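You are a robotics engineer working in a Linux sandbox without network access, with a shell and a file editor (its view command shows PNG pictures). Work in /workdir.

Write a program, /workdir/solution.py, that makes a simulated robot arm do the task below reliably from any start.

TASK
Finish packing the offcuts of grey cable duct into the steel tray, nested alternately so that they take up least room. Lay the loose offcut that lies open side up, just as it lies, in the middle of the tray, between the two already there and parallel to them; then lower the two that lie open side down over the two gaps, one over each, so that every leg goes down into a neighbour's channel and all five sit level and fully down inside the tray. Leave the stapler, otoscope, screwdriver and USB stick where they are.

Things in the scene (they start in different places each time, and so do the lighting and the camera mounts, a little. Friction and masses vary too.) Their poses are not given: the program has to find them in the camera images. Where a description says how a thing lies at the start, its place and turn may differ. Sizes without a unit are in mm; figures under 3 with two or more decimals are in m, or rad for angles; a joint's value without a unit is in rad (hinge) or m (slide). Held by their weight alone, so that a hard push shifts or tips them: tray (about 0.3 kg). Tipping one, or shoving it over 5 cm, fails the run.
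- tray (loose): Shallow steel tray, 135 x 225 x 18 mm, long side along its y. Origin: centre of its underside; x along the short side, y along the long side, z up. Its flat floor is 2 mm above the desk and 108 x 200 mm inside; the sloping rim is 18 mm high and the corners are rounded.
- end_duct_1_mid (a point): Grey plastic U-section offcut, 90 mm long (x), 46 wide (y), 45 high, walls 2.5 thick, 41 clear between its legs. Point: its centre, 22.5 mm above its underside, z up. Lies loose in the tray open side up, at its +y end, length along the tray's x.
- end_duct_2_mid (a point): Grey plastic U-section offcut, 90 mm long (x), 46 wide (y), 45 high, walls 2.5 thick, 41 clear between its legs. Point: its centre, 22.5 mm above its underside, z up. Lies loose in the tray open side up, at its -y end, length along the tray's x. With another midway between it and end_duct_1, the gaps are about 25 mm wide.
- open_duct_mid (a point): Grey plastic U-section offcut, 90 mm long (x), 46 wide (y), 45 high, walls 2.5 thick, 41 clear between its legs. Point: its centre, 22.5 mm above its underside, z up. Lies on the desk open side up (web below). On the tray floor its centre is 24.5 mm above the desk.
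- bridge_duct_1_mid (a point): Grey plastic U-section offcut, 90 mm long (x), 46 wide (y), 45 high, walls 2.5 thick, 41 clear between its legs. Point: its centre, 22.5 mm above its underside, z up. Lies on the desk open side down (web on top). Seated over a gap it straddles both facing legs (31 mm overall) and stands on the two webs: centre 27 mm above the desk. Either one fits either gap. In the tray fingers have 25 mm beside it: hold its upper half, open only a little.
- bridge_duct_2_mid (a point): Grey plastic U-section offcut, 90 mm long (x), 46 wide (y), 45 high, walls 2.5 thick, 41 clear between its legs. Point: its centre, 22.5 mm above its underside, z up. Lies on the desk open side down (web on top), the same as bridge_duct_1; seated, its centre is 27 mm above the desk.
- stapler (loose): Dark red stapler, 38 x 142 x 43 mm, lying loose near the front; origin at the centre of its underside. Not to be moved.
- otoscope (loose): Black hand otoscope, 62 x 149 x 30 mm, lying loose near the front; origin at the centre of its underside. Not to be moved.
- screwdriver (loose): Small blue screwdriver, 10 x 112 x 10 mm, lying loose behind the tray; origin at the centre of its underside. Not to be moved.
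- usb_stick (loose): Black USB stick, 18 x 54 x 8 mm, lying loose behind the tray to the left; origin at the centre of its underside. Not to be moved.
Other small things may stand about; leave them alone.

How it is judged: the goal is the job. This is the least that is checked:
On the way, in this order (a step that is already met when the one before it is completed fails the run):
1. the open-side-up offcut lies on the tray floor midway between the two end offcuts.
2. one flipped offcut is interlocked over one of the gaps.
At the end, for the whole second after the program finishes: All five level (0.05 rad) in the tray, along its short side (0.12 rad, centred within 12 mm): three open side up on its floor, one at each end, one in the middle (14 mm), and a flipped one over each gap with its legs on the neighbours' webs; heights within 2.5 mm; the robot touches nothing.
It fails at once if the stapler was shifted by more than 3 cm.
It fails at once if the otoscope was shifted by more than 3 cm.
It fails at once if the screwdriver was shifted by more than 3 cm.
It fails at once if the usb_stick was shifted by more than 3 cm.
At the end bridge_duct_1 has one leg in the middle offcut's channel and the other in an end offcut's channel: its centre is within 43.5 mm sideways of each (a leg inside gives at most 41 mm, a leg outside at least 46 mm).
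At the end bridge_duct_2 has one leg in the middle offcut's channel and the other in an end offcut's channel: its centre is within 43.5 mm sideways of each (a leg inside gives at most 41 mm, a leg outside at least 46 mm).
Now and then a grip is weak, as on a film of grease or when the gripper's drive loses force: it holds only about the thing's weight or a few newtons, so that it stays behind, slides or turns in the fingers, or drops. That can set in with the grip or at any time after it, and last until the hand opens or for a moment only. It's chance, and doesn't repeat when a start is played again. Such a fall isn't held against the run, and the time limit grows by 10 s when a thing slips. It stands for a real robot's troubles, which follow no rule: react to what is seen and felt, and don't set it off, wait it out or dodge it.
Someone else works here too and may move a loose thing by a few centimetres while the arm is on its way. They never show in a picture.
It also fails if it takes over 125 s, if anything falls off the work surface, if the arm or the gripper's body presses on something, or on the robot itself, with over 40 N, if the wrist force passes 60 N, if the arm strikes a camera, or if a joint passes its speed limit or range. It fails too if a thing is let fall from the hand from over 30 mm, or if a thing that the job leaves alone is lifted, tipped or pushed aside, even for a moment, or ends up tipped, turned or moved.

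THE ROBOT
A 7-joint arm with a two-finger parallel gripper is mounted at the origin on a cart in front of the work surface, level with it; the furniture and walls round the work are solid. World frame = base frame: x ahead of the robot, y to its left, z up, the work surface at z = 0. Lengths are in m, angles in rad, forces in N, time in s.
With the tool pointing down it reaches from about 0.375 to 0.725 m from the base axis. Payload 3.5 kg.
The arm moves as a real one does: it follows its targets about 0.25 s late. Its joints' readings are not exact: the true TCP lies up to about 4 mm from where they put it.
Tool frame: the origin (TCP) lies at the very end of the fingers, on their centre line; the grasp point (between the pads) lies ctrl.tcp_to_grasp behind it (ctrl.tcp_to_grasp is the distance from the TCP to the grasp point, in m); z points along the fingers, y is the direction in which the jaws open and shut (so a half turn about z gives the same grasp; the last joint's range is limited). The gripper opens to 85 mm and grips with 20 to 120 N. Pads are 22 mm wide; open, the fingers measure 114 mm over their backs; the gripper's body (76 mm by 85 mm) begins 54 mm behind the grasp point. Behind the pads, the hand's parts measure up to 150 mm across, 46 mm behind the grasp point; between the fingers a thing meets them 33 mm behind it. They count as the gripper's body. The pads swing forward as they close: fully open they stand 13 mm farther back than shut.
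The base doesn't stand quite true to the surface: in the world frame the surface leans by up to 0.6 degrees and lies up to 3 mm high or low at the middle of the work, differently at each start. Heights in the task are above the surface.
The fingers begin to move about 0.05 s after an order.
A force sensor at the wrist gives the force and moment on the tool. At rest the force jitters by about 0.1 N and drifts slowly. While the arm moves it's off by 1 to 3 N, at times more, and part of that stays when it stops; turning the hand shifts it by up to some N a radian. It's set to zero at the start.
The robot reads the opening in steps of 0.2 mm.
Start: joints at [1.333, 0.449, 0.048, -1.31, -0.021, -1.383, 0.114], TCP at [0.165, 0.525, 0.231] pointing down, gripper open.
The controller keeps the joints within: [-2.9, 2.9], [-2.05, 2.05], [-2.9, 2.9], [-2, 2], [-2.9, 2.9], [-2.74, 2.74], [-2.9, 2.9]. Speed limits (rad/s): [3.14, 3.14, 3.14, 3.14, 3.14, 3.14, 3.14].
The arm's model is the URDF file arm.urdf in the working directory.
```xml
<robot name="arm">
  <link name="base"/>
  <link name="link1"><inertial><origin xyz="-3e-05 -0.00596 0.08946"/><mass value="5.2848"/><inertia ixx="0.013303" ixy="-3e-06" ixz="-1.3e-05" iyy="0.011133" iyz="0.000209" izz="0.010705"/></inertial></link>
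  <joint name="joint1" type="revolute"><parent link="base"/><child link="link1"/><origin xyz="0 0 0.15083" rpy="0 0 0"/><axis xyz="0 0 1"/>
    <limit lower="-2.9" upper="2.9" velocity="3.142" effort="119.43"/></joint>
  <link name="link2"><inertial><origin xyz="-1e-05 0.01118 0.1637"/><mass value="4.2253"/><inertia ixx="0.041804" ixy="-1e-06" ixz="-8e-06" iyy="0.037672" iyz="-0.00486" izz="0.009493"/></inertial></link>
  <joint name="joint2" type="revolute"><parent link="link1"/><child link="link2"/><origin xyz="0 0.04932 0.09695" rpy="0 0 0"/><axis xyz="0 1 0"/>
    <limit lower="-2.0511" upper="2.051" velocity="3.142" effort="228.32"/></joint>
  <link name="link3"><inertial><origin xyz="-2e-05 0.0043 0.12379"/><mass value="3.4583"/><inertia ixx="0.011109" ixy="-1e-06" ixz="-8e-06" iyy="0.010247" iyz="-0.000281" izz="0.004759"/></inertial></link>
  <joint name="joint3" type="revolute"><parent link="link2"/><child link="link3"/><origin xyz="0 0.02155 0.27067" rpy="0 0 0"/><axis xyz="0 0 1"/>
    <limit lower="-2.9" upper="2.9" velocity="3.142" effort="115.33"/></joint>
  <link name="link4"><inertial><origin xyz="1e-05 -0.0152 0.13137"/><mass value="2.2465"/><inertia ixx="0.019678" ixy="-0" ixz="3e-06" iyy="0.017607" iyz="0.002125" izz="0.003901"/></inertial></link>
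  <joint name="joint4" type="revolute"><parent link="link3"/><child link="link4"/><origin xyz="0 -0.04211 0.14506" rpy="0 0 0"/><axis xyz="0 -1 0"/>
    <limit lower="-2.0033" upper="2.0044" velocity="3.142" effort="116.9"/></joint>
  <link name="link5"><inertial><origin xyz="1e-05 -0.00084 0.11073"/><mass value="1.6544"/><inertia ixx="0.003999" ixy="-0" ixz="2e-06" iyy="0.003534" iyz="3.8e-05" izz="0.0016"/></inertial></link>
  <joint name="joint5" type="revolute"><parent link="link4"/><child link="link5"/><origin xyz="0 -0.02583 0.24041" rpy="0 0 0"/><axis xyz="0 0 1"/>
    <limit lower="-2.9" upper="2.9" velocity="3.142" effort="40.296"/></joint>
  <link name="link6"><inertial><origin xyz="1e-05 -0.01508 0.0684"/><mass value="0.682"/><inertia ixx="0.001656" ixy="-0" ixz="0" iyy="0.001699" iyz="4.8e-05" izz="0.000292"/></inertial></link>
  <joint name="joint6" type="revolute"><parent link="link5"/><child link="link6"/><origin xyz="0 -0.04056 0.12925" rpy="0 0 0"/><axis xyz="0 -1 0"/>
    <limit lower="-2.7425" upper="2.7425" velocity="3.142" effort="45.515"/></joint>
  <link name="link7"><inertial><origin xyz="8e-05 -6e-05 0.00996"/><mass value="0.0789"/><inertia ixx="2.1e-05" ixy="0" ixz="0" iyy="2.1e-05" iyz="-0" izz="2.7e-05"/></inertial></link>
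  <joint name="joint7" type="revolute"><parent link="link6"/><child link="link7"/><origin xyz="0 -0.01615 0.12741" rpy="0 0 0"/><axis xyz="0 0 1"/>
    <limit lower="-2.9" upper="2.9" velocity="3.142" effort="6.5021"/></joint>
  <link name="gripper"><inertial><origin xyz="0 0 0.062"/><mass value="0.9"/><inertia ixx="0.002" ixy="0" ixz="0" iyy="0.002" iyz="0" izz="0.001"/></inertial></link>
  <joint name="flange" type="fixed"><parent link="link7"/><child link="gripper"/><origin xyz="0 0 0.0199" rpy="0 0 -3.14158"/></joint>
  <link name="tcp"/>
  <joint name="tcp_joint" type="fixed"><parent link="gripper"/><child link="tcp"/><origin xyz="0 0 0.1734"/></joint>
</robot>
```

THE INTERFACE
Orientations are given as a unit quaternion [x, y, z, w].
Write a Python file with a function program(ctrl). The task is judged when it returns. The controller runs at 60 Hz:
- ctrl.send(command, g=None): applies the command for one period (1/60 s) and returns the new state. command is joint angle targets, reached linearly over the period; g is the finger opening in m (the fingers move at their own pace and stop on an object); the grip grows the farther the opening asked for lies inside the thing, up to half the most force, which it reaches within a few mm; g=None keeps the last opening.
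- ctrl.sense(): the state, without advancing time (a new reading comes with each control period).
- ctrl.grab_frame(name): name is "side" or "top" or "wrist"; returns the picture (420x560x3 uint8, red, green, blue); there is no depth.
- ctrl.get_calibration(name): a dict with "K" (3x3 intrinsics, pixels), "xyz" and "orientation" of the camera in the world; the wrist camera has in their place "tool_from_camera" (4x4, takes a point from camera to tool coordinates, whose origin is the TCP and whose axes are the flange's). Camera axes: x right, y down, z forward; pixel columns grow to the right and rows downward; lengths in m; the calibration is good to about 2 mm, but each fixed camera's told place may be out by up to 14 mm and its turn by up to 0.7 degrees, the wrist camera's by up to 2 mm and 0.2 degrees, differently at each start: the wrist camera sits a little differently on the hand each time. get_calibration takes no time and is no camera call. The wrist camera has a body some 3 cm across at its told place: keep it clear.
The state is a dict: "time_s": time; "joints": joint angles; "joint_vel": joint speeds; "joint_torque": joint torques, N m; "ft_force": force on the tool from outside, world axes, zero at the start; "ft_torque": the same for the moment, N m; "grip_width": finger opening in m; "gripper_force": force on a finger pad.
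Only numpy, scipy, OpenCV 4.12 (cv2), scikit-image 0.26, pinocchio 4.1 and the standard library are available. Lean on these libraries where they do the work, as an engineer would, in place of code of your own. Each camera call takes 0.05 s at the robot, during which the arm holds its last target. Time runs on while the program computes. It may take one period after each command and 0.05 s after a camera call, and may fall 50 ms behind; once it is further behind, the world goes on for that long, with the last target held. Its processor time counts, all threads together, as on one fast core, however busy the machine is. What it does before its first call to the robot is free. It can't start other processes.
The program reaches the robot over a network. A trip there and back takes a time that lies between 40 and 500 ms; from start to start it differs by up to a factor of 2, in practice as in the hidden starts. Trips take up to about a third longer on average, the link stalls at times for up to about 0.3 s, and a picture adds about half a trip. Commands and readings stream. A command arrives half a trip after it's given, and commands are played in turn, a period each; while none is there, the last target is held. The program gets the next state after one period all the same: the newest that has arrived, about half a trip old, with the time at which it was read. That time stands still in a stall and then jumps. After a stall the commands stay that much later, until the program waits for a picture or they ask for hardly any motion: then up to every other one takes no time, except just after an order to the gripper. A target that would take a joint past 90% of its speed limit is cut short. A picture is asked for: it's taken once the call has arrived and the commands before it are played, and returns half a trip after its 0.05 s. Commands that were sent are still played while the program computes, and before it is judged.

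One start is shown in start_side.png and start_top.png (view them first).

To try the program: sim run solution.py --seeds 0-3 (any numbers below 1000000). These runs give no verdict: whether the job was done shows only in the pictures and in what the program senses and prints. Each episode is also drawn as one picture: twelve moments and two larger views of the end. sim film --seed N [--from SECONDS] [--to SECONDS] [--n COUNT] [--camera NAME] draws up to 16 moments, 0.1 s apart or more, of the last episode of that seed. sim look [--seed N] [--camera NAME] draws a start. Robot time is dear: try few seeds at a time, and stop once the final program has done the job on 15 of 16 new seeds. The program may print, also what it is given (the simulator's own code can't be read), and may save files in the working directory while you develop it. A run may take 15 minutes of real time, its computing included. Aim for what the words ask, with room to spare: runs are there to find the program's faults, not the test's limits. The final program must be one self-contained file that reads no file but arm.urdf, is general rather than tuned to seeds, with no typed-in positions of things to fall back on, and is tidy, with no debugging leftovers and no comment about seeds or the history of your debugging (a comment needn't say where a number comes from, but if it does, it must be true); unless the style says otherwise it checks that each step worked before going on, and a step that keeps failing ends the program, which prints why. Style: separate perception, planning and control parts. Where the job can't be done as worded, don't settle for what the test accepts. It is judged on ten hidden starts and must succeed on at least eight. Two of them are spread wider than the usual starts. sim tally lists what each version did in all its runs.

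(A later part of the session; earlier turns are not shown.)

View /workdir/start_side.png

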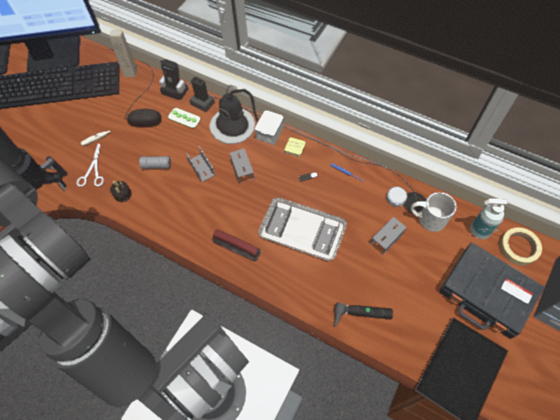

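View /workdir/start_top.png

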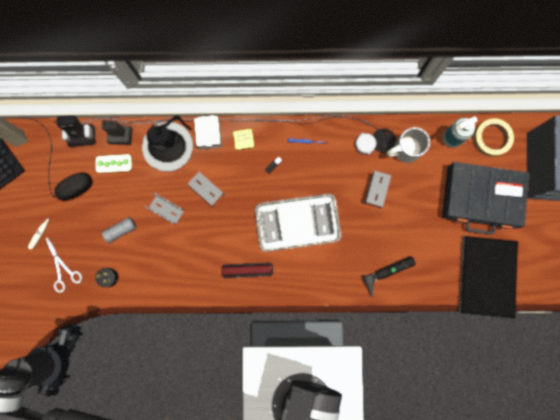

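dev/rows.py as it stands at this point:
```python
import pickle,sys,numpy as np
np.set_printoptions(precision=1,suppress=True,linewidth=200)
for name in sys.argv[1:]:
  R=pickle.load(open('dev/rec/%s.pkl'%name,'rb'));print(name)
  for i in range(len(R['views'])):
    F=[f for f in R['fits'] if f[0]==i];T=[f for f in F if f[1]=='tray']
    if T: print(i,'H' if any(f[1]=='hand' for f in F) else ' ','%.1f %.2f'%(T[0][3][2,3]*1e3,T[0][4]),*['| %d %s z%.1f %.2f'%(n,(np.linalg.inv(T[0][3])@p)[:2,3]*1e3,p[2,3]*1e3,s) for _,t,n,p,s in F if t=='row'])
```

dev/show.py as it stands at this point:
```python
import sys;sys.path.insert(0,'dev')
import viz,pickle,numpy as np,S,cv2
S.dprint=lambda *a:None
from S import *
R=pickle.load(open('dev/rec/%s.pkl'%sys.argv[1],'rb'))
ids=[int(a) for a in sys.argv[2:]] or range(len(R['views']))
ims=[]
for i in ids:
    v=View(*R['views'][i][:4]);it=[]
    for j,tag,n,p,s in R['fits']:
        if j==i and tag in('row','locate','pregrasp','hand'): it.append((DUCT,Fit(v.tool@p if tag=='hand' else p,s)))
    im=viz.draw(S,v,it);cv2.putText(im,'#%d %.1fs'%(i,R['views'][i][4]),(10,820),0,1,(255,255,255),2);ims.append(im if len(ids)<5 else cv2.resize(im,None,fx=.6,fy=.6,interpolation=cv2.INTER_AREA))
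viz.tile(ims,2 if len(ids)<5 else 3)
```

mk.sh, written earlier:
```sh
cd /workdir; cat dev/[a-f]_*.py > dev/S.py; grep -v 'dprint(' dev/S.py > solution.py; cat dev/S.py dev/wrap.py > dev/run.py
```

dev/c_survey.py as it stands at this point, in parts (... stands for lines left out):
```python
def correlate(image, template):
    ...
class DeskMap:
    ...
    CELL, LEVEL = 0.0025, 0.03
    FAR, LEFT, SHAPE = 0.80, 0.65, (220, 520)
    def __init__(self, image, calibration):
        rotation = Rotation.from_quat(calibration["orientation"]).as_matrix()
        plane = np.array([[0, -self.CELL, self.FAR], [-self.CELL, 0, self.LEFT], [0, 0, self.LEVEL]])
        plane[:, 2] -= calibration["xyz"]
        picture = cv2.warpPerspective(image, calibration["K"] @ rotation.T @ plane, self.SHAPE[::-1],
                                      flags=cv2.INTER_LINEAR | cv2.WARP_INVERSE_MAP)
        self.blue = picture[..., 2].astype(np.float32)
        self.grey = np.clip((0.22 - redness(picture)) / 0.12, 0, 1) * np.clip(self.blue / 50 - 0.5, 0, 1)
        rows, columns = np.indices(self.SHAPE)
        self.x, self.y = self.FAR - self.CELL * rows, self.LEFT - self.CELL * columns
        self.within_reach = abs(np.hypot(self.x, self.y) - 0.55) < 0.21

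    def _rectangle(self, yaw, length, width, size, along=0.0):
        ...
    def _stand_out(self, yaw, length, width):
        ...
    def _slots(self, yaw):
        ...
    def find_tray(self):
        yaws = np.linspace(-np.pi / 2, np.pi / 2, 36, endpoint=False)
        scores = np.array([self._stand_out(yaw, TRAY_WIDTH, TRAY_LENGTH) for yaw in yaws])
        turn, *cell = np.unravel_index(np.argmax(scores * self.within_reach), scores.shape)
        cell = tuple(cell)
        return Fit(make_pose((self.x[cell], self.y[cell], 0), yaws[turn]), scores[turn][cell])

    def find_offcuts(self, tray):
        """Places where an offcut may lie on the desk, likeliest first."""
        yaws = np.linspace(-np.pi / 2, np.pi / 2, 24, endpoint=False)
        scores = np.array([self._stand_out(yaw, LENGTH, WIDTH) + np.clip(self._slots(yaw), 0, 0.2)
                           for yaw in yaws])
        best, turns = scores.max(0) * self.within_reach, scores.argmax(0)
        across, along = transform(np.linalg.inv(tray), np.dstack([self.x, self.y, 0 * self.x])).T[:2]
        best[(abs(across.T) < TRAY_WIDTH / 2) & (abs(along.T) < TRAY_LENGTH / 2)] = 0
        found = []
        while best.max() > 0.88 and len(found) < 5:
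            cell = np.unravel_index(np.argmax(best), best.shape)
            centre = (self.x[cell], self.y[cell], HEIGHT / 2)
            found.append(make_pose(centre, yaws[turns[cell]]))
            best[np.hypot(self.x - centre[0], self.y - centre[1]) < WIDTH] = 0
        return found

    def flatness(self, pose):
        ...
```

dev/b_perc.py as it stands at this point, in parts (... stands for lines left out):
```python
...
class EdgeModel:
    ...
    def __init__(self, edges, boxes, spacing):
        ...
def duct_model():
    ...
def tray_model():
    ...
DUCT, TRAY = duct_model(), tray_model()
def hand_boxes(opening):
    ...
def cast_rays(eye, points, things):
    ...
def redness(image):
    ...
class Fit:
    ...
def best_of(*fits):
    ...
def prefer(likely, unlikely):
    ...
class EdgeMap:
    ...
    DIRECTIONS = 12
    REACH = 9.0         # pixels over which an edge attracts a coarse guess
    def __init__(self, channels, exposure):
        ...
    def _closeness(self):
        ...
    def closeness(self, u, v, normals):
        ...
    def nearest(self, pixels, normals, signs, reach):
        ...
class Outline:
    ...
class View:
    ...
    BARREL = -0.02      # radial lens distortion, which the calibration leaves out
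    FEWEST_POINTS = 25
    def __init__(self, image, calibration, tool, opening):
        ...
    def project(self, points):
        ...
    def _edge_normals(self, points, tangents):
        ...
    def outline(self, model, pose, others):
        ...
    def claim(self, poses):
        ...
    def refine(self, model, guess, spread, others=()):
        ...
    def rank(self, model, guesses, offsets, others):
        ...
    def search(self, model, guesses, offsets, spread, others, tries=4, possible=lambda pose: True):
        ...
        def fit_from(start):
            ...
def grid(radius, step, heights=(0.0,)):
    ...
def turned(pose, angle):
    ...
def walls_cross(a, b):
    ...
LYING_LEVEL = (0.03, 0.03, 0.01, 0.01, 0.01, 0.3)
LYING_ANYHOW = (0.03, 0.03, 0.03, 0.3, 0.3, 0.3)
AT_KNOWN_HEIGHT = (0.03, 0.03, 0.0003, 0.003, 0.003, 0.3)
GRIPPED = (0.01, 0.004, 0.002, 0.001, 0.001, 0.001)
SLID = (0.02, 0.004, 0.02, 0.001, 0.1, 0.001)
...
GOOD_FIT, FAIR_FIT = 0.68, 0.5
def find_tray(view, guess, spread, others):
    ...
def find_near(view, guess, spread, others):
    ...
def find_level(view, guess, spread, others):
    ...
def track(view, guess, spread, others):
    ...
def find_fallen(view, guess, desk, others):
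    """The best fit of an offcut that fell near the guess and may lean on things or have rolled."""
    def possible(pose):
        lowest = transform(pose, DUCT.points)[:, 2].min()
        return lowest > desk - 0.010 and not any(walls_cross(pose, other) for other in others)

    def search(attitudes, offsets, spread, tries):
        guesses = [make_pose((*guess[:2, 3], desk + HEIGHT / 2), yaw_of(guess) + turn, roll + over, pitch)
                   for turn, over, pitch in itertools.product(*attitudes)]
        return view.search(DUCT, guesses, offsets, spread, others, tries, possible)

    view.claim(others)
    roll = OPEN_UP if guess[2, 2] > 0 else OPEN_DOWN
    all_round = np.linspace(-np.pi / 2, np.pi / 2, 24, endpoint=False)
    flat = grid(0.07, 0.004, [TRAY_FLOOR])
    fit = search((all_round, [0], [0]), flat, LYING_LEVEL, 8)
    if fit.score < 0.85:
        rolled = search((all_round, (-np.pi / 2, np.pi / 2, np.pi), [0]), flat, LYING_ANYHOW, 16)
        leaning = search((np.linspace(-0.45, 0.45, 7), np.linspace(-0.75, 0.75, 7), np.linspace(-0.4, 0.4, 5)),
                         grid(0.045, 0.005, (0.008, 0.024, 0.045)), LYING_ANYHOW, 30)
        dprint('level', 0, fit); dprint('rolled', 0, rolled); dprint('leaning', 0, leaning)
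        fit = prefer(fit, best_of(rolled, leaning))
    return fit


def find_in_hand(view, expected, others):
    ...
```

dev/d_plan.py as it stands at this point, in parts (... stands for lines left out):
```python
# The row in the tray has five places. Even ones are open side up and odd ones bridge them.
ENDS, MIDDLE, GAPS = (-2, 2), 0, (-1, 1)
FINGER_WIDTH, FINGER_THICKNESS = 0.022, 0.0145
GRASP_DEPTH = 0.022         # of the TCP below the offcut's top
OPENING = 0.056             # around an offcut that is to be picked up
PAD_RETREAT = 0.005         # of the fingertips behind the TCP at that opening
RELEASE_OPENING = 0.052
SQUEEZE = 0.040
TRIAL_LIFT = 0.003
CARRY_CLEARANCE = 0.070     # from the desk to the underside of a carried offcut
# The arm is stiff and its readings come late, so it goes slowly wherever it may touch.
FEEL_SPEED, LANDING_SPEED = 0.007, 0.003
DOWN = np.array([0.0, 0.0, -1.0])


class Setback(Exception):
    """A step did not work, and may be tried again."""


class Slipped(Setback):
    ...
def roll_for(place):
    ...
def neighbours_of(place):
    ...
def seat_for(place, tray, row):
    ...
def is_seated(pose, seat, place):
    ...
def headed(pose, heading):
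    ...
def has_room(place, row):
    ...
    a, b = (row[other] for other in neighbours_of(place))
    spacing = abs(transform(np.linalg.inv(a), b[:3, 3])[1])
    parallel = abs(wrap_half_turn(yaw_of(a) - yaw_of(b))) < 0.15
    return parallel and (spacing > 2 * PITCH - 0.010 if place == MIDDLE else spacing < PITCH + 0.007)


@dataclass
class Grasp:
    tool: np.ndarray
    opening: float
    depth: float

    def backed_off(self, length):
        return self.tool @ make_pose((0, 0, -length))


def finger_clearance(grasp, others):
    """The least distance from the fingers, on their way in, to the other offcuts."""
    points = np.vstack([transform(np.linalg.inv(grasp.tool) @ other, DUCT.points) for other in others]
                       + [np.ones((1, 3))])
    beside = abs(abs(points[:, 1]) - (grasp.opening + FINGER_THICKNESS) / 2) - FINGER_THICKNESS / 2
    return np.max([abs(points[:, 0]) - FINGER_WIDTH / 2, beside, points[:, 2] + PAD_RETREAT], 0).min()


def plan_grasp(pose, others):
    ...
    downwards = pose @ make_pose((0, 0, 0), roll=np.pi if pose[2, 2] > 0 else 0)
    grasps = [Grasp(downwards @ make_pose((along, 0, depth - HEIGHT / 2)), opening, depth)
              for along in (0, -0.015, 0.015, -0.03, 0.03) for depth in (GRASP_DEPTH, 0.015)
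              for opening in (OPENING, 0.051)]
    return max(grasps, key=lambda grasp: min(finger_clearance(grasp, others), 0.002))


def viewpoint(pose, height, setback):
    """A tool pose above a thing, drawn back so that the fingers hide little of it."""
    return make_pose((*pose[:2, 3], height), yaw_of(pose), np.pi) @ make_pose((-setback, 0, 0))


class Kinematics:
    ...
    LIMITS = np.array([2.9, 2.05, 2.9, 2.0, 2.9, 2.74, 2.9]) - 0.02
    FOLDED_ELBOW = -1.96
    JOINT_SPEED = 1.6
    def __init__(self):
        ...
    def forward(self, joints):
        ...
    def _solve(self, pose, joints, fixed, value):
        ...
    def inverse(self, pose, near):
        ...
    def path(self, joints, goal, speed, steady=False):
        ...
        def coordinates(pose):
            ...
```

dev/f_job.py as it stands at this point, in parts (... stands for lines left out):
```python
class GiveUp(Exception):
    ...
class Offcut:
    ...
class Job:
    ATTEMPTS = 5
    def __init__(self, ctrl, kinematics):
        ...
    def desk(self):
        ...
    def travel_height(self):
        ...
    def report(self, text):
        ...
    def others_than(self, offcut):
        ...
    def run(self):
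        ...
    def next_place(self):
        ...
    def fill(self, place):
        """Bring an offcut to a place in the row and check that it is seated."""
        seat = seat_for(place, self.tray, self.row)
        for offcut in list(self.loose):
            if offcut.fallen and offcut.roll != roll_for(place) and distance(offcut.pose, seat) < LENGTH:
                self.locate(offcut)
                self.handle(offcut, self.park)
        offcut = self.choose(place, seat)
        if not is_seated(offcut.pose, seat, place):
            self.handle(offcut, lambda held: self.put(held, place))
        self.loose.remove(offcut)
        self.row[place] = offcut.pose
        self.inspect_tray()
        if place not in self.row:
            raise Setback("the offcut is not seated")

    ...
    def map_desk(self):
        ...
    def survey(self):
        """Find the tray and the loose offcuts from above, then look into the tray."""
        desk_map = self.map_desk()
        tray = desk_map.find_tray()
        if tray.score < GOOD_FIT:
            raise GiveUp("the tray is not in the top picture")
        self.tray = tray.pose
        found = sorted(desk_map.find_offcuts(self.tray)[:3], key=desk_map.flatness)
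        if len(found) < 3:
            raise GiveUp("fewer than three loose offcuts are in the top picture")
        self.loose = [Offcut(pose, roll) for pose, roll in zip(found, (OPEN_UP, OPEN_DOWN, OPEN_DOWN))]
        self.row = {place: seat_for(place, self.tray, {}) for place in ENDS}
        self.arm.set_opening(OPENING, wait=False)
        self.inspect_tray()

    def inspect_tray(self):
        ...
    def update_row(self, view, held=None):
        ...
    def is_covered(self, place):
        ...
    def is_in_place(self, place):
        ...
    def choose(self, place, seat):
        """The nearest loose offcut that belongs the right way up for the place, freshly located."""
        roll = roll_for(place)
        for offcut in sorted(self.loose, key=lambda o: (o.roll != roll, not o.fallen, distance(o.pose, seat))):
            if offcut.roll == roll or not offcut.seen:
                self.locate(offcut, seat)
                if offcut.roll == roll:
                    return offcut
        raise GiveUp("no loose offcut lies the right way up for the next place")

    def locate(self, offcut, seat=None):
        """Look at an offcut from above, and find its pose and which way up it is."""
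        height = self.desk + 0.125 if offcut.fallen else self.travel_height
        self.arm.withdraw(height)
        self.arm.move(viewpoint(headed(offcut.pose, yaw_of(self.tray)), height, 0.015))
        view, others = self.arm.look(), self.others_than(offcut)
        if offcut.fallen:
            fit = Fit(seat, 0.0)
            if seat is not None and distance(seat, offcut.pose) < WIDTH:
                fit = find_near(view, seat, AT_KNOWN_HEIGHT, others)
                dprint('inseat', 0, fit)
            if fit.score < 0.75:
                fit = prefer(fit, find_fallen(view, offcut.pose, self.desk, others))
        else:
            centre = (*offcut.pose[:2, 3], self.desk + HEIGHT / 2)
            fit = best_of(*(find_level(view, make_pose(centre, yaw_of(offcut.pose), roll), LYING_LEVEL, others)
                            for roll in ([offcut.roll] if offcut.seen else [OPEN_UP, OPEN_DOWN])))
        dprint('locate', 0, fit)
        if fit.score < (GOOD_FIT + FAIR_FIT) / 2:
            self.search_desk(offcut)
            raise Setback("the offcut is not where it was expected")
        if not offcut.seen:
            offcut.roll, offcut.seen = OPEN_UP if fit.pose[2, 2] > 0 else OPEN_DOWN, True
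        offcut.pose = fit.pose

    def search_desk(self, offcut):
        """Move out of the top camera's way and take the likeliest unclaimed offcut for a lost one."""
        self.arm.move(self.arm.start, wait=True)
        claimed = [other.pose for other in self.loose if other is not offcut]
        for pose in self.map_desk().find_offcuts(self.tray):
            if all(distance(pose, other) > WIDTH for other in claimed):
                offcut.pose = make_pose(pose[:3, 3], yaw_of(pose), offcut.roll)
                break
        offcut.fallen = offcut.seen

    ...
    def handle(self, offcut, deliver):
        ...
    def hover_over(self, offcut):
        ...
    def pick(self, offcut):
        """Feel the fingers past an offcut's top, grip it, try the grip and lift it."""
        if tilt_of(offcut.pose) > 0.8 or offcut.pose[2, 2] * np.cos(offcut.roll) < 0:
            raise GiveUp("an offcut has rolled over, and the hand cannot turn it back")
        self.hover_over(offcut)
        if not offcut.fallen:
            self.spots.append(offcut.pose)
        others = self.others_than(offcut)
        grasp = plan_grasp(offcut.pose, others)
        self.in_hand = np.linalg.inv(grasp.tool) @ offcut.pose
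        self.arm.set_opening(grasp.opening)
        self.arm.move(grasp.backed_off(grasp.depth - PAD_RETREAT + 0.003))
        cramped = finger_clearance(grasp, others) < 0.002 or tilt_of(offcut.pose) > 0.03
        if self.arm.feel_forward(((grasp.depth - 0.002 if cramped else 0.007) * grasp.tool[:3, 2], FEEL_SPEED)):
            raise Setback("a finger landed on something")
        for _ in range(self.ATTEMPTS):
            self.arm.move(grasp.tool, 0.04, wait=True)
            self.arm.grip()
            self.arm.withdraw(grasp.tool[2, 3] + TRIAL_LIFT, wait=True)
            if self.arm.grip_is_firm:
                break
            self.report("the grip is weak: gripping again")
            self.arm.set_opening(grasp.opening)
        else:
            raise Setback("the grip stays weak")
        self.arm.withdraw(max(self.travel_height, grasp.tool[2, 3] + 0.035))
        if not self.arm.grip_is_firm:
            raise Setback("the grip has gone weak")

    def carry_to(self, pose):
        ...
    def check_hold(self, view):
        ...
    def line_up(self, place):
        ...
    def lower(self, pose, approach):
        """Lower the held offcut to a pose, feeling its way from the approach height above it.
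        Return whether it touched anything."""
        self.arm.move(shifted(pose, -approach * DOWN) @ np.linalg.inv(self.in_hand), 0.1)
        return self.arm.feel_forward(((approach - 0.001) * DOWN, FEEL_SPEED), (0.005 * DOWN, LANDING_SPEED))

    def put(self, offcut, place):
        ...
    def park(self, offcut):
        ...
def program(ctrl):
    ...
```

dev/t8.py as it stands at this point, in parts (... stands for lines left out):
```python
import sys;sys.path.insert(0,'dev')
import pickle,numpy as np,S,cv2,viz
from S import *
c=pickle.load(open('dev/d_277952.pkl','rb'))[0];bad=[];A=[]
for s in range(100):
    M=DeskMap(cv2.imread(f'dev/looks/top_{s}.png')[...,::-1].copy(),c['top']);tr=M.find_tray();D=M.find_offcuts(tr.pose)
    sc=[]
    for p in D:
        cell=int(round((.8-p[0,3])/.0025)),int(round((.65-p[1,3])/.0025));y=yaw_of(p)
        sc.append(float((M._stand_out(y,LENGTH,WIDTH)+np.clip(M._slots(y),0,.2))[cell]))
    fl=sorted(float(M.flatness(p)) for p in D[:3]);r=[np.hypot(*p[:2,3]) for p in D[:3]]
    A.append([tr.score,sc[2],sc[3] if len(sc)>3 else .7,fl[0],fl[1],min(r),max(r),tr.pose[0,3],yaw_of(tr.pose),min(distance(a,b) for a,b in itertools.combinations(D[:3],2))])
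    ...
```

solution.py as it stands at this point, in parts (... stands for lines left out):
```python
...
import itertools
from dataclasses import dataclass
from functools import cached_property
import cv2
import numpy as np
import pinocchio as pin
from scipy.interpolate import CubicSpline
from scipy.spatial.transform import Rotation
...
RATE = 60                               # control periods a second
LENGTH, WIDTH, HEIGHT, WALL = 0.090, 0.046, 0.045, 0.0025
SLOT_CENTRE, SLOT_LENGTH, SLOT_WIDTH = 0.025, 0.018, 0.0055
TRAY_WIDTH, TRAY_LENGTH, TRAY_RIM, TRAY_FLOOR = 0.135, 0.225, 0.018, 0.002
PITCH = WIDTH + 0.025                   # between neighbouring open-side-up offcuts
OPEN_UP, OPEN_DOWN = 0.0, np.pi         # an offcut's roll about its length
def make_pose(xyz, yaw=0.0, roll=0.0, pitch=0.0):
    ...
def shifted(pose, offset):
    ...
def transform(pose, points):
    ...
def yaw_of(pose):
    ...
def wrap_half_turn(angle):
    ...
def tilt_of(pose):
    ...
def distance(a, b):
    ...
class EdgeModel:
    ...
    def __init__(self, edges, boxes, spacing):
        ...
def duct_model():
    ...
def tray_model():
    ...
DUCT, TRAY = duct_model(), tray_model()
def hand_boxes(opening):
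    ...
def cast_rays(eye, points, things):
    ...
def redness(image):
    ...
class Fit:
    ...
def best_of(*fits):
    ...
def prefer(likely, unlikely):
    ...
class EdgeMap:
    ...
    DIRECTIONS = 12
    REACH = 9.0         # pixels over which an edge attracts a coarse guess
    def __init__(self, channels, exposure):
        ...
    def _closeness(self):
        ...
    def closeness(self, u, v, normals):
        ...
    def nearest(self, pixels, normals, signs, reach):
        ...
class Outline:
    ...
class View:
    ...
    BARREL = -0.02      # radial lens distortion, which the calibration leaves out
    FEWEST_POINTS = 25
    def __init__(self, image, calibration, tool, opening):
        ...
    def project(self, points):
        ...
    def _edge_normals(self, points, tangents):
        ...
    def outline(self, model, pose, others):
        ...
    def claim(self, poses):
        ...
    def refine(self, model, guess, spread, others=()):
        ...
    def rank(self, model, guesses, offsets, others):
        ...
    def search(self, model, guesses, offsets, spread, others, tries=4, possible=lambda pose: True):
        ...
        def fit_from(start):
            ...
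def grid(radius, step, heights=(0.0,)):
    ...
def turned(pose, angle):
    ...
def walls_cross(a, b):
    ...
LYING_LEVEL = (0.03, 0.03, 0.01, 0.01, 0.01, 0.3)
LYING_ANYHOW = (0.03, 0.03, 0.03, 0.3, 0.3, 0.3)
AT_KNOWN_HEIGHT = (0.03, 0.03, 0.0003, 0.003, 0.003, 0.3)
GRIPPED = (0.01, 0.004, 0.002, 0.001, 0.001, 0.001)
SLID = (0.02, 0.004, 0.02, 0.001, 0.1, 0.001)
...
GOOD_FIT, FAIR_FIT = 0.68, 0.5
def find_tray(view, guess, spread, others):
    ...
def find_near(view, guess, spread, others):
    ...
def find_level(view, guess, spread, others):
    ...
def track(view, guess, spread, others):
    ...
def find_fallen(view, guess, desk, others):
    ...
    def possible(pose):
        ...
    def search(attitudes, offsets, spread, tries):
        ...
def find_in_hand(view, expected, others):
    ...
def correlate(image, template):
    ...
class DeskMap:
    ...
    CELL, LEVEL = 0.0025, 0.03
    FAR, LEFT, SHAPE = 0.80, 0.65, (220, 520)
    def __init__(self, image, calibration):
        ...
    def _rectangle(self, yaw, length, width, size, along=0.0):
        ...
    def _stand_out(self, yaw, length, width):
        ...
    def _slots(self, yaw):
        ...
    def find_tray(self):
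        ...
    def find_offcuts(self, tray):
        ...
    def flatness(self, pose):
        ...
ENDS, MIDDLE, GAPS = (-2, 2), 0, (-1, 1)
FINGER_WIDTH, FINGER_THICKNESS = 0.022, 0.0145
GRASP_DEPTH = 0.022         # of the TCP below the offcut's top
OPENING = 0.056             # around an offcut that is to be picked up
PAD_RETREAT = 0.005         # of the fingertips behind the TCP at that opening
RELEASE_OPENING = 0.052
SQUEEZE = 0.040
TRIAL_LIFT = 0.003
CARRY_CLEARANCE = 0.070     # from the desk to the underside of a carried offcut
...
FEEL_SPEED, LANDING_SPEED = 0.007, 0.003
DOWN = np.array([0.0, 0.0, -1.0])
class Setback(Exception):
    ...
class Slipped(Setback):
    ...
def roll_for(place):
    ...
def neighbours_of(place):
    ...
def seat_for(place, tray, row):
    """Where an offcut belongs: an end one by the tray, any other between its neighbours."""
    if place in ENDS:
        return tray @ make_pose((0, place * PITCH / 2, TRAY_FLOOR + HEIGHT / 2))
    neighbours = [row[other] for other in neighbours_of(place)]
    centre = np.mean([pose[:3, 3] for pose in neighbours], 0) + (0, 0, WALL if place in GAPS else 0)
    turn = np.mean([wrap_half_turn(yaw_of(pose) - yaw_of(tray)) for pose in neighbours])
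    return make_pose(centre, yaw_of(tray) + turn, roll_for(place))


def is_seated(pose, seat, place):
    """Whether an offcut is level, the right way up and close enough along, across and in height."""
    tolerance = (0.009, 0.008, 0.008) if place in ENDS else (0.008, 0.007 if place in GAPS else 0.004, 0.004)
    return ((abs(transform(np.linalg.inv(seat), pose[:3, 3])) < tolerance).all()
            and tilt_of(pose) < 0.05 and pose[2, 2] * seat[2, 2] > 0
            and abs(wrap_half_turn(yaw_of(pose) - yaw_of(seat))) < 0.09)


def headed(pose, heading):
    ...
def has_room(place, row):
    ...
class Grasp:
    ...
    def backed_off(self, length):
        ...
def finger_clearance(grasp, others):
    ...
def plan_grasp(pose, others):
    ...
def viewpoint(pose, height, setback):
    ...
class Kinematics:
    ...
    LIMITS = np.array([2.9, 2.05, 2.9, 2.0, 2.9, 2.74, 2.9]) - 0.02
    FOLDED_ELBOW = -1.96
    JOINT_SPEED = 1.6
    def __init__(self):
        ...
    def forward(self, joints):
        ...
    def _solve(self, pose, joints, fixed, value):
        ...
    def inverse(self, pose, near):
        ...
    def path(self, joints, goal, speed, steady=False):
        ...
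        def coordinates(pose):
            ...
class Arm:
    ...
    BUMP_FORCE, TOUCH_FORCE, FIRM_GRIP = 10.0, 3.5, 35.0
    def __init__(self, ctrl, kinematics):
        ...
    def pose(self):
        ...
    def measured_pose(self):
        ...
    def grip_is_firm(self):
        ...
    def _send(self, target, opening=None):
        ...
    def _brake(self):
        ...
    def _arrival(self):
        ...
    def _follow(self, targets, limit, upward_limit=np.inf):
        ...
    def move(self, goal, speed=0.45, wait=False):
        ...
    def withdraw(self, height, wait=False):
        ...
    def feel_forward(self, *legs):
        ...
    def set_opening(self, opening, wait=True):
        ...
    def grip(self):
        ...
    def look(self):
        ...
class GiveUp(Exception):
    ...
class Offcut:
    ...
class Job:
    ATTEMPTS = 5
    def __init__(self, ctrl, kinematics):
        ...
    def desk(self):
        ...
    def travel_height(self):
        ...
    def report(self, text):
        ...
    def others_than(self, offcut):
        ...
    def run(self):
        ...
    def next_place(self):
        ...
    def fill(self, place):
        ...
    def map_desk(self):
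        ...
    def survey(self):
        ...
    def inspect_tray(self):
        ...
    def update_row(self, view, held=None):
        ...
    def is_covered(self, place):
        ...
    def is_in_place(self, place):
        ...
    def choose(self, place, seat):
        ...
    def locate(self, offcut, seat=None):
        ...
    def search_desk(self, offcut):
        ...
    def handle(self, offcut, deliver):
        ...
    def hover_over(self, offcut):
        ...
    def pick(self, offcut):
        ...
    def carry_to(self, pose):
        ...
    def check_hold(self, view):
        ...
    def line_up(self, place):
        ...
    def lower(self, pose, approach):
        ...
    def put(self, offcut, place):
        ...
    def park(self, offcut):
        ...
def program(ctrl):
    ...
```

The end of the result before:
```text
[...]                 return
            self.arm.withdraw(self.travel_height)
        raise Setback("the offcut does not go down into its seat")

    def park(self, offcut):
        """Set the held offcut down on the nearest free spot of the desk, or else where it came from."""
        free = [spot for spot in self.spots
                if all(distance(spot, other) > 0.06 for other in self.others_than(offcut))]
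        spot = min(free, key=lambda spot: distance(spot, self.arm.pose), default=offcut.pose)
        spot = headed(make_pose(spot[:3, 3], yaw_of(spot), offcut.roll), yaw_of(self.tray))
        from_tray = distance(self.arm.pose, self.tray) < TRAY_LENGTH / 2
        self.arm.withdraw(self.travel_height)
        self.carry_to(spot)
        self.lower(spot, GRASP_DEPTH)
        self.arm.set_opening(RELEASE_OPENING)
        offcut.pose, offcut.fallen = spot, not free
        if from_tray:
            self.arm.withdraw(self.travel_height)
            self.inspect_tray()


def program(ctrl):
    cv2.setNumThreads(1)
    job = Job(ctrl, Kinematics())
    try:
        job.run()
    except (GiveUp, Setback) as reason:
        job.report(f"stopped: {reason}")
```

```bash
cd /workdir; python - <<'E'
def sub(f,*pairs):
    s=open(f).read()
    for a,b in pairs:
        assert a in s,(f,a); s=s.replace(a,b)
    open(f,'w').write(s)
sub('dev/c_survey.py',("np.clip(self.blue / 50 - 0.5, 0, 1)","np.clip(self.blue / 30 - 0.7, 0, 1)"),
("def find_offcuts(self, tray):","def find_offcuts(self, tray, least_score):"),("> 0.88 and len(found) < 5","> least_score and len(found) < 3"),
('"""Places where an offcut may lie on the desk, likeliest first."""','"""Up to three places where an offcut seems to lie on the desk, likeliest first."""'))
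sub('dev/b_perc.py',('''        leaning = search((np.linspace(-0.45, 0.45, 7), np.linspace(-0.75, 0.75, 7), np.linspace(-0.4, 0.4, 5)),
                         grid(0.045, 0.005, (0.008, 0.024, 0.045)), LYING_ANYHOW, 30)
''','''        leans = np.linspace(-0.45, 0.45, 7), np.linspace(-0.75, 0.75, 7), np.linspace(-0.4, 0.4, 5)
        leaning = search(leans, grid(0.045, 0.005, (0.008, 0.024, 0.045)), LYING_ANYHOW, 30)
'''),("    if fit.score < 0.85:\n        rolled","    if fit.score < 0.8:\n        rolled"))
sub('dev/d_plan.py',("DOWN = np.array([0.0, 0.0, -1.0])","UP = np.array([0.0, 0.0, 1.0])"),
("TRIAL_LIFT = 0.003\n","TRIAL_LIFT = 0.003          # to try a grip before relying on it\n"),
("SQUEEZE = 0.040\n","SQUEEZE = 0.040             # the opening asked for while gripping\n"),
('''class Grasp:
''','''class Grasp:
    """The tool's pose on an offcut, the opening to go in with, and the TCP's depth below the top."""
'''),
('''    points = np.vstack([transform(np.linalg.inv(grasp.tool) @ other, DUCT.points) for other in others]
                       + [np.ones((1, 3))])
''','''    if not others:
        return np.inf
    points = np.vstack([transform(np.linalg.inv(grasp.tool) @ other, DUCT.points) for other in others])
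'''),("def viewpoint(pose, height, setback)","def viewpoint(pose, height, behind)"),("(-setback, 0, 0)","(-behind, 0, 0)"))
sub('dev/f_job.py',("desk_map.find_offcuts(self.tray)[:3]","desk_map.find_offcuts(self.tray, least_score=0.7)"),("find_offcuts(self.tray):","find_offcuts(self.tray, least_score=0.9):"),
("* -DOWN)","* UP)"),("-approach * DOWN","approach * UP"),("((approach - 0.001) * DOWN, FEEL_SPEED), (0.005 * DOWN, LANDING_SPEED)","((0.001 - approach) * UP, FEEL_SPEED), (-0.005 * UP, LANDING_SPEED)"),
('''        for offcut in sorted(self.loose, key=lambda o: (o.roll != roll, not o.fallen, distance(o.pose, seat))):
''','''        by_promise = sorted(self.loose, key=lambda o: (o.roll != roll, not o.fallen, distance(o.pose, seat)))
        for offcut in by_promise:
'''),
('''            fit = best_of(*(find_level(view, make_pose(centre, yaw_of(offcut.pose), roll), LYING_LEVEL, others)
                            for roll in ([offcut.roll] if offcut.seen else [OPEN_UP, OPEN_DOWN])))
''','''            rolls = [offcut.roll] if offcut.seen else [OPEN_UP, OPEN_DOWN]
            guesses = [make_pose(centre, yaw_of(offcut.pose), roll) for roll in rolls]
            fit = best_of(*(find_level(view, guess, LYING_LEVEL, others) for guess in guesses))
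'''),
('''        if self.arm.feel_forward(((grasp.depth - 0.002 if cramped else 0.007) * grasp.tool[:3, 2], FEEL_SPEED)):
''','''        careful_stretch = grasp.depth - 0.002 if cramped else 0.007
        if self.arm.feel_forward((careful_stretch * grasp.tool[:3, 2], FEEL_SPEED)):
'''),
('''        """Bring an offcut to a place in the row and check that it is seated."""''','''        """Clear a place in the row of fallen offcuts, bring the right one and check that it is seated."""'''))
E
sh dev/mk.sh; sed -i 's/M.find_offcuts(tr.pose)/M.find_offcuts(tr.pose,.7)/' dev/t8.py; sed 's/len(found) < 3$/len(found) < 3/; s/least_score and len(found) < 3/least_score and len(found) < 5/' -i dev/S.py; OMP_NUM_THREADS=1 python dev/t8.py 2>&1 | head -9; sh dev/mk.sh
cat > dev/drop2.py <<'E'

_low=Job.lower; DR={'z':None,'n':0,'done':set()}
_kin=Kinematics()
def lower(self,pose,approach):
    k=len(self.row)-2
    if k not in DR['done']:
        DR['done'].add(k); DR['z']=pose[2,3]+[.08,.08,.035][k]
    return _low(self,pose,approach)
Job.lower=lower
def HOOK(q,g):
    if DR['z'] is not None and _kin.forward(q)[2,3]<DR['z']:
        DR['z']=None; DR['n']=14
    if DR['n']>0:
        DR['n']-=1
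        if DR['n']==12: print('DROP'); return .049
        if DR['n']==0: return .04
    return g
VERBOSE=True
E
cat dev/run.py dev/drop2.py > dev/run_drop.py; sim run dev/run_drop.py --seeds 6
```

```text
9 [1.2  1.2  0.97 0.81 0.78] [ 2.7 20.9 28.5]
90 [1.19 1.17 1.09 0.81 0.78] [ 6.1  7.  30.3]
[ 0.927  0.966  0.776  2.722  6.956  0.408  0.527  0.423 -0.262  0.09 ]
[ 0.992  1.193  0.881 10.148 42.213  0.595  0.717  0.625  0.175  0.343]
[99  9 92  9 90 23 63 68  0 10]
[60 80 76 95 95 24  7 76  1 51]
seed 6: stopped at 125.01 s: out of time (125.01 s, 9.28 s of it while the program computed)
  peaks (forces smoothed over 0.04 s; joint_speed as a share of its limit): {'wrist_N': 16.42, 'joint_speed': 0.5}
  printed:
    dev/rec/32711.pkl
          10.2583 locate 0 [402.4 210.1  27.5] [-0.001 -0.002 -1.414] 0.88
          12.875 pregrasp 0 [402.4 210.2  26.8] [-0.001 -0.002 -1.417] 0.0
          23.0667 hand 0 [-0.2  0.9  1.1] [-3.142 -0.     0.   ] 0.84
          23.0667 seat 0 [-0.6  1.3 69.2] [0.    0.    0.005] 0.0
    DROP
      24.9 s  place 0: the offcut slipped from the fingers
          27.4 inseat 0 [552.2  71.2  26.7] [ 0.     0.    -0.126] 0.84
          27.4 locate 0 [552.2  71.2  26.7] [ 0.     0.    -0.126] 0.84
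      29.5 s  place 0 of the row is filled
          32.6833 locate 0 [516.1 339.1  26.1] [-3.141 -0.     0.781] 0.93
          35.2 pregrasp 0 [516.  339.   25.5] [-3.14   0.003  0.781] 0.0
          45.6917 hand 0 [-0.   0.8  1. ] [ 0. -0.  0.] 0.79
          45.6917 seat 1 [ -0.1   0.  -66.5] [-0.    -0.    -0.001] 0.0
    DROP
      47.4 s  place 1: the offcut slipped from the fingers
          50.0583 inseat 0 [551.6 104.1  29.8] [ 3.142  0.    -0.077] 0.73
          50.0583 level 0 [581.9 104.8  30.9] [ 3.136  0.    -1.636] 0.67
          50.0583 rolled 0 [583.9 112.4  36.2] [-1.548  0.069 -1.638] 0.4
          50.0583 leaning 0 [562.3 123.3  50.6] [-3.102 -0.018 -0.08 ] 0.63
          50.0583 locate 0 [551.6 104.1  29.8] [ 3.142  0.    -0.077] 0.73
      53.0 s  place 1: the offcut is not seated
          55.6333 inseat 0 [551.9 104.   29.6] [ 3.142  0.    -0.079] 0.77
          55.6333 locate 0 [551.9 104.   29.6] [ 3.142  0.    -0.079] 0.77
          58.2083 pregrasp 0 [552.4 103.9  28.9] [ 3.141  0.001 -0.082] 0.0
          68.5083 hand 0 [-31.1   0.7   0.8] [-0.    -0.025  0.   ] 0.8
          68.5083 seat 1 [ -0.8   1.  -67.7] [ 0.    -0.024 -0.006] 0.0
          76.875 touch True [ 0.2 -0.1 -0.5] [ 0.     0.    -0.001] 0.0
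      80.6 s  place 1 of the row is filled
          84.0583 locate 0 [ 457.8 -301.3   25.7] [-3.142  0.001 -0.832] 0.91
          86.5417 pregrasp 0 [ 457.6 -301.1   25.3] [ 3.141  0.003 -0.833] 0.0
          96.8167 hand 0 [-0.   0.9  1.1] [ 0. -0.  0.] 0.78
    DROP
     102.2 s  place -1: the offcut slipped from the fingers
          104.8833 locate 0 [381.5 222.4  27.4] [-3.141 -0.    -1.434] 0.92
          107.6083 pregrasp 0 [381.1 222.5  26.7] [ 3.14   0.    -1.436] 0.0
          117.6583 hand 0 [-0.   0.8  1. ] [-0. -0.  0.] 0.79
seed 6 drawn, picture: /workdir/pics/film_24_6.png
1 run
```

```bash
cd /workdir; python dev/rows.py 32711; python dev/show.py 32711 5 10 14 17; mv dev/rec/32711.pkl dev/drops/
```

View /workdir/m.png

```text
32711
0   4.1 0.95 | -2 [  1.3 -72.8] z25.3 0.85 | 2 [ 3.7 71.3] z28.1 0.82
3 H 4.0 0.94 | -2 [  1.  -73.1] z25.3 0.81 | 2 [ 3.5 71.2] z28.1 0.76
5   4.0 0.96 | -2 [  1.6 -75. ] z25.6 0.85 | 2 [ 3.8 71.5] z27.8 0.84 | 0 [ 9.2 -5.4] z26.7 0.83
8 H 4.0 0.94 | -2 [  1.4 -74.6] z26.0 0.83 | 2 [ 3.4 72. ] z27.5 0.72 | 0 [ 9.1 -5. ] z26.4 0.76
10   4.0 0.96 | -2 [  1.6 -74.9] z25.8 0.85 | 2 [ 3.8 68.2] z27.5 0.82 | 0 [9.8 7.1] z26.1 0.83 | 1 [ 7.3 27. ] z29.8 0.85
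13 H 4.0 0.92 | -2 [  1.2 -74.6] z26.0 0.83 | 2 [ 3.3 67.8] z27.3 0.80 | 0 [9.3 8.1] z25.8 0.80
14   4.0 0.95 | -2 [  1.6 -74.9] z25.7 0.85 | 2 [ 3.9 67.5] z27.0 0.84 | 0 [9.9 7.3] z25.8 0.88 | 1 [ 7.6 37.9] z29.1 0.86
17 H 4.1 0.93 | -2 [  1.6 -75. ] z26.0 0.79 | 2 [ 3.4 68. ] z26.8 0.80 | 0 [9.6 7.8] z26.1 0.70 | 1 [ 7.3 38. ] z29.4 0.81
20 H 4.1 0.94 | -2 [  1.5 -75. ] z25.7 0.79 | 2 [ 3.5 67.7] z27.1 0.74 | 0 [9.8 7.9] z26.4 0.70 | 1 [ 7.4 37.9] z29.7 0.81
```

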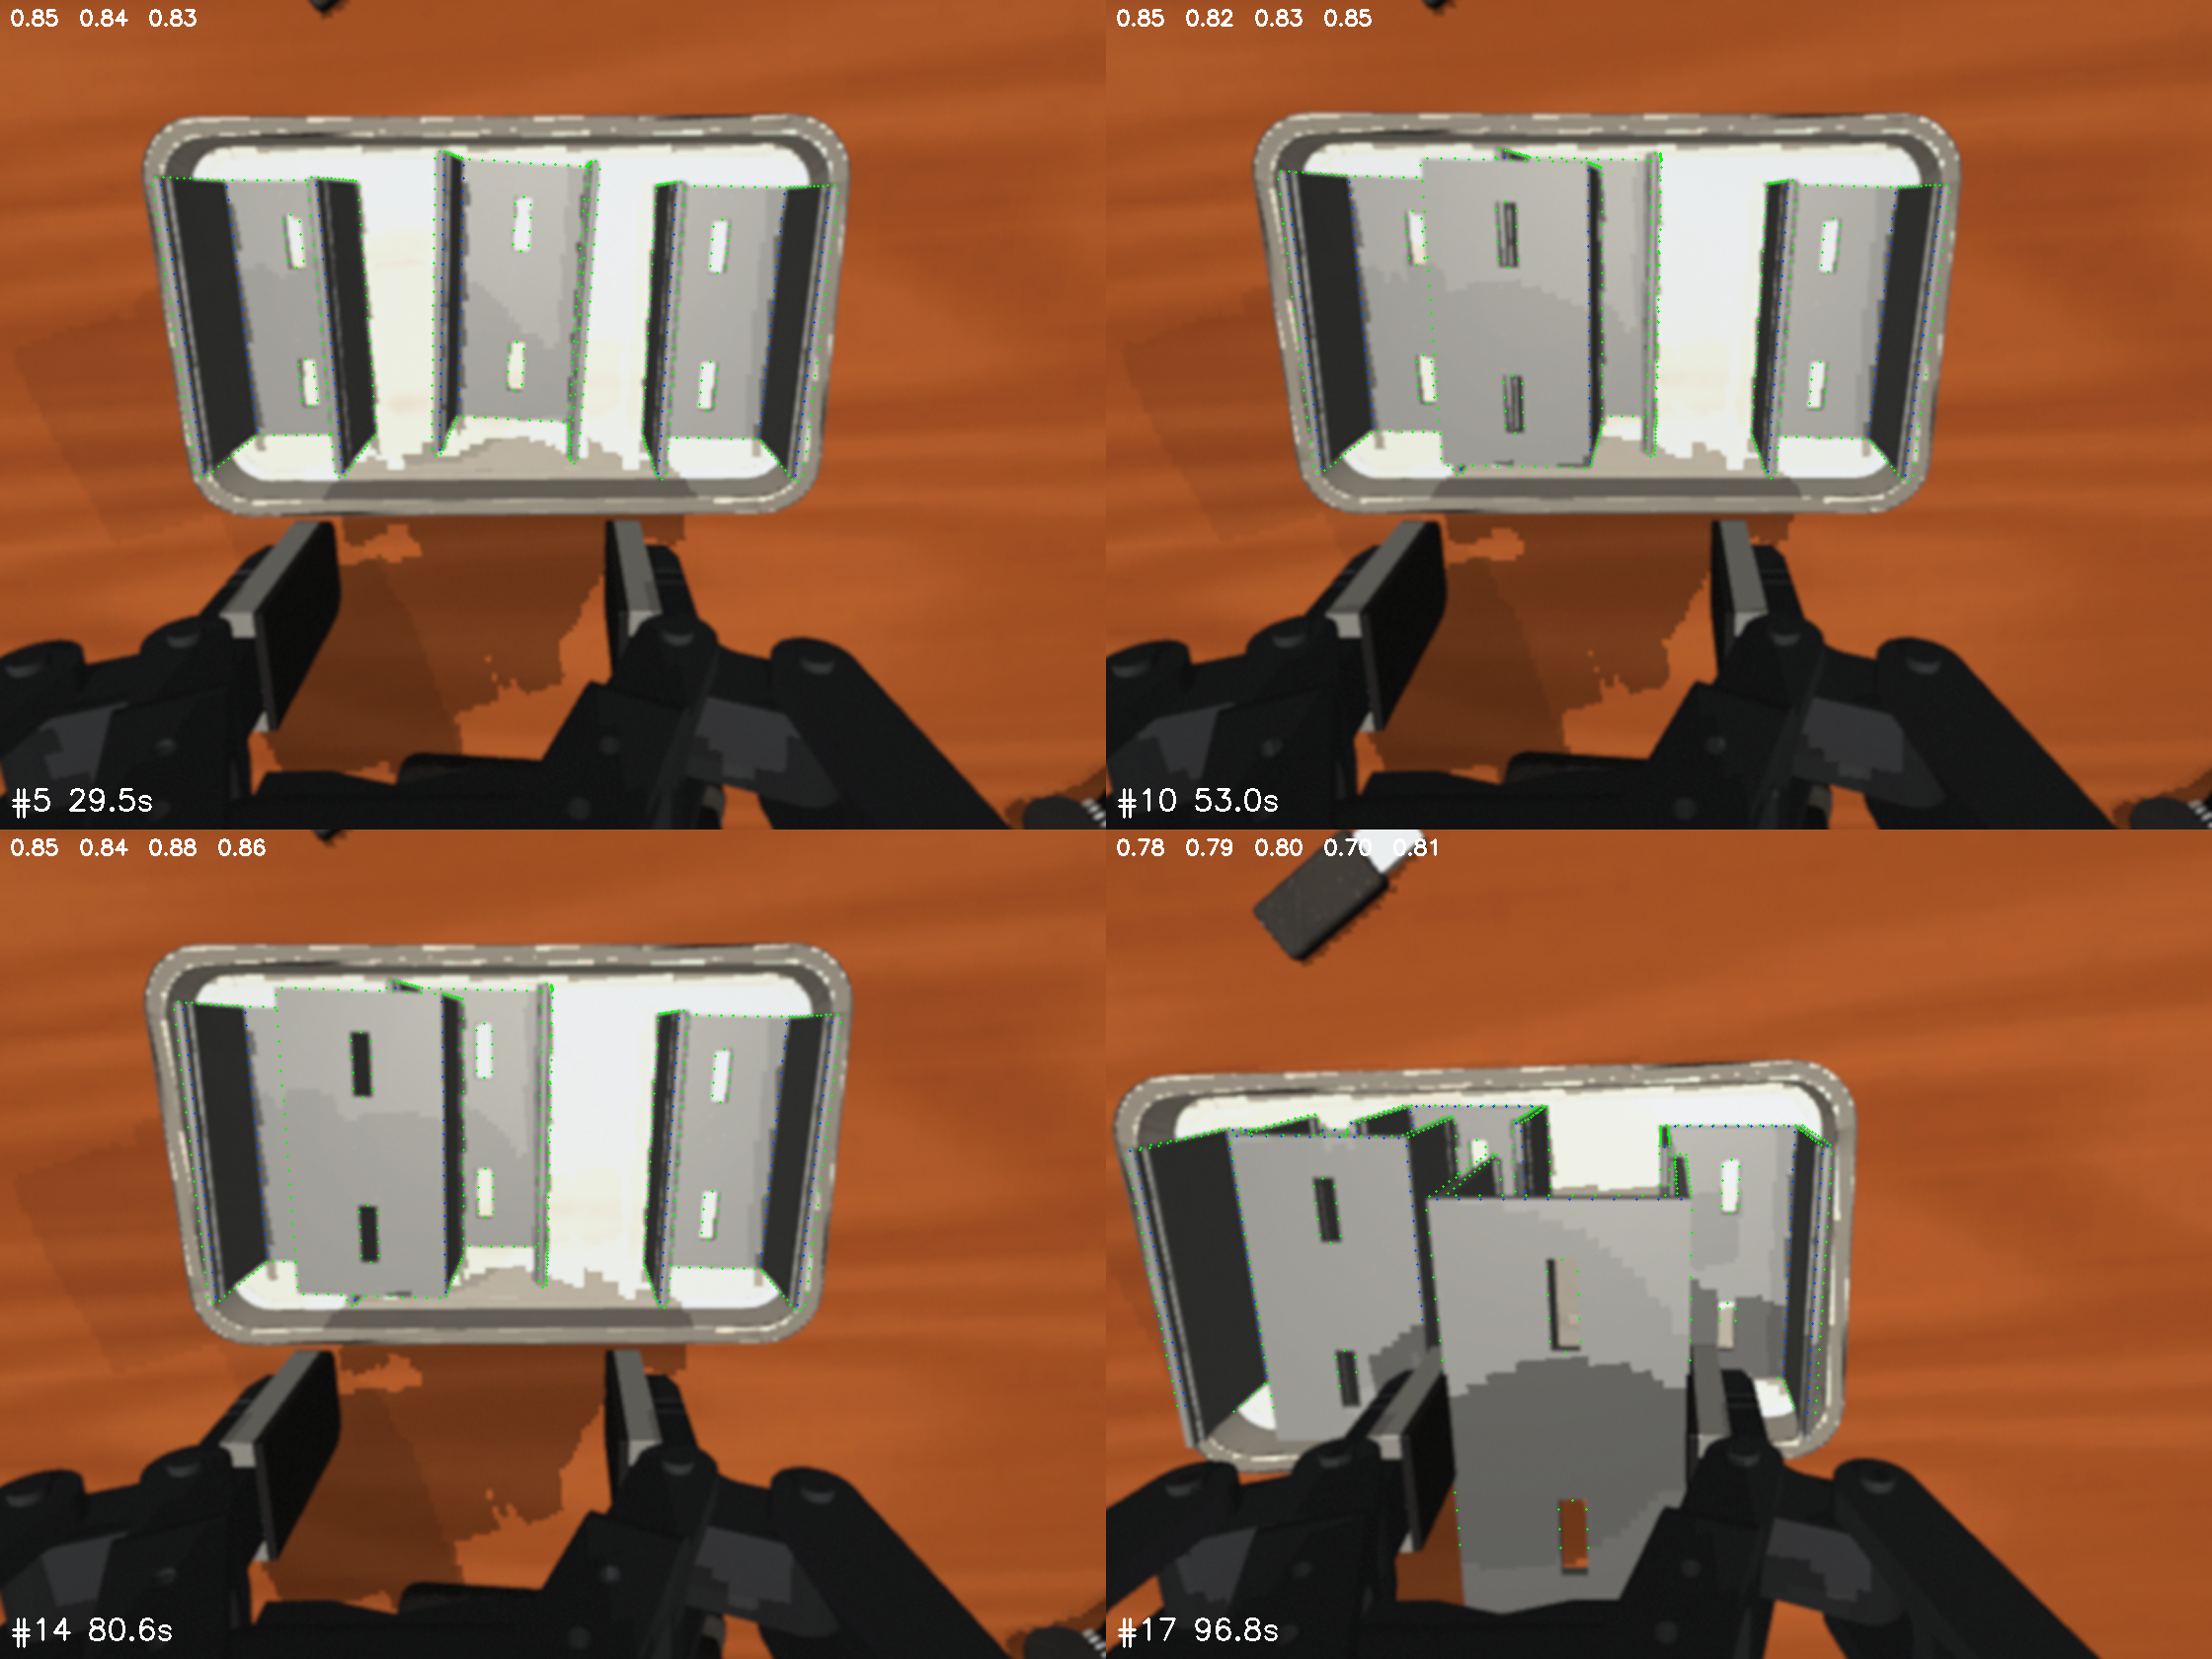

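```bash
cd /workdir; python - <<'E'
def sub(f,*pairs):
    s=open(f).read()
    for a,b in pairs:
        assert a in s,(f,a); s=s.replace(a,b)
    open(f,'w').write(s)
sub('dev/d_plan.py',('''    """Where an offcut belongs: an end one by the tray, any other between its neighbours."""
    if place in ENDS:
        return tray @ make_pose((0, place * PITCH / 2, TRAY_FLOOR + HEIGHT / 2))
''','''    """Where an offcut belongs: between its neighbours or, for an end one, a pitch from the middle.
    Once a bridge pins the middle offcut, the ends go by that offcut and not by the tray."""
    if place in ENDS:
        pinned = MIDDLE in row and any(gap in row for gap in GAPS)
        middle = transform(np.linalg.inv(tray), row[MIDDLE][:3, 3])[1] if pinned else 0.0
        across = np.clip(middle, -0.01, 0.01) + place * PITCH / 2
        return tray @ make_pose((0, across, TRAY_FLOOR + HEIGHT / 2))
'''),("(0.009, 0.008, 0.008) if","(0.009, 0.0065, 0.008) if"))
sub('dev/c_survey.py',)
sub('dev/f_job.py',("least_score=0.9)","least_score=0.92)"))
E
sh dev/mk.sh; python - <<'E'
import sys;sys.path.insert(0,'/workdir')
import pickle,numpy as np,solution as S
R=pickle.load(open('dev/drops/32711.pkl','rb'));F=[f for f in R['fits'] if f[0]==14]
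tray=[f[3] for f in F if f[1]=='tray'][0];row={f[2]:f[3] for f in F if f[1]=='row'}
print(S.is_seated(row[-2],S.seat_for(-2,tray,row),-2),S.has_room(-1,row));row[-2]=S.seat_for(-2,tray,row);print(S.has_room(-1,row))
E
awk 'length>112' solution.py; grep -n "dprint\|seed" solution.py; sim run solution.py --seeds 1000-1007 | grep -v "is filled\|printed"
```

```text
False False
True
seed 1000: ran (82.56 s, 3.38 s of it while the program computed)
  peaks (forces smoothed over 0.04 s; joint_speed as a share of its limit): {'wrist_N': 19.63, 'joint_speed': 0.49}; upsets: ['open_duct was moved 30 mm at 2.3 s']
      80.9 s  all five offcuts are seated
seed 1001: ran (82.8 s, 4.33 s of it while the program computed)
  peaks (forces smoothed over 0.04 s; joint_speed as a share of its limit): {'wrist_N': 20.75, 'joint_speed': 0.5}; upsets: ['open_duct was moved 31 mm at 2.6 s']
      35.5 s  the grip is weak: gripping again
      80.8 s  all five offcuts are seated
seed 1002: ran (87.92 s, 4.41 s of it while the program computed)
  peaks (forces smoothed over 0.04 s; joint_speed as a share of its limit): {'wrist_N': 15.08, 'joint_speed': 0.5}
      39.8 s  the grip is weak: gripping again
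      85.9 s  all five offcuts are seated
seed 1003: ran (75.38 s, 3.68 s of it while the program computed)
  peaks (forces smoothed over 0.04 s; joint_speed as a share of its limit): {'wrist_N': 15.67, 'joint_speed': 0.42}; upsets: ['open_duct was moved 34 mm at 1.9 s']
      73.8 s  all five offcuts are seated
seed 1004: ran (81.27 s, 4.34 s of it while the program computed)
  peaks (forces smoothed over 0.04 s; joint_speed as a share of its limit): {'wrist_N': 22.43, 'joint_speed': 0.47}; upsets: ['open_duct was moved 32 mm at 2.4 s']
      79.6 s  all five offcuts are seated
seed 1005: ran (90.54 s, 2.82 s of it while the program computed)
  peaks (forces smoothed over 0.04 s; joint_speed as a share of its limit): {'wrist_N': 26.83, 'joint_speed': 0.48}
      40.3 s  the grip is weak: gripping again
      88.8 s  all five offcuts are seated
seed 1006: ran (84.31 s, 3.91 s of it while the program computed)
  peaks (forces smoothed over 0.04 s; joint_speed as a share of its limit): {'wrist_N': 13.28, 'joint_speed': 0.46}; upsets: ['open_duct was moved 27 mm at 2.6 s']
      14.2 s  the grip is weak: gripping again
      82.6 s  all five offcuts are seated
seed 1007: ran (80.21 s, 4.08 s of it while the program computed)
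  peaks (forces smoothed over 0.04 s; joint_speed as a share of its limit): {'wrist_N': 16.31, 'joint_speed': 0.5}; upsets: ['open_duct was moved 19 mm at 3.5 s']
      78.5 s  all five offcuts are seated
seed 1000 drawn, picture: /workdir/pics/film_32_1000.png
seed 1001 drawn, picture: /workdir/pics/film_32_1001.png
seed 1002 drawn, picture: /workdir/pics/film_32_1002.png
seed 1003 drawn, picture: /workdir/pics/film_32_1003.png
seed 1004 drawn, picture: /workdir/pics/film_32_1004.png
seed 1005 drawn, picture: /workdir/pics/film_32_1005.png
seed 1006 drawn, picture: /workdir/pics/film_32_1006.png
seed 1007 drawn, picture: /workdir/pics/film_32_1007.png
8 run
```

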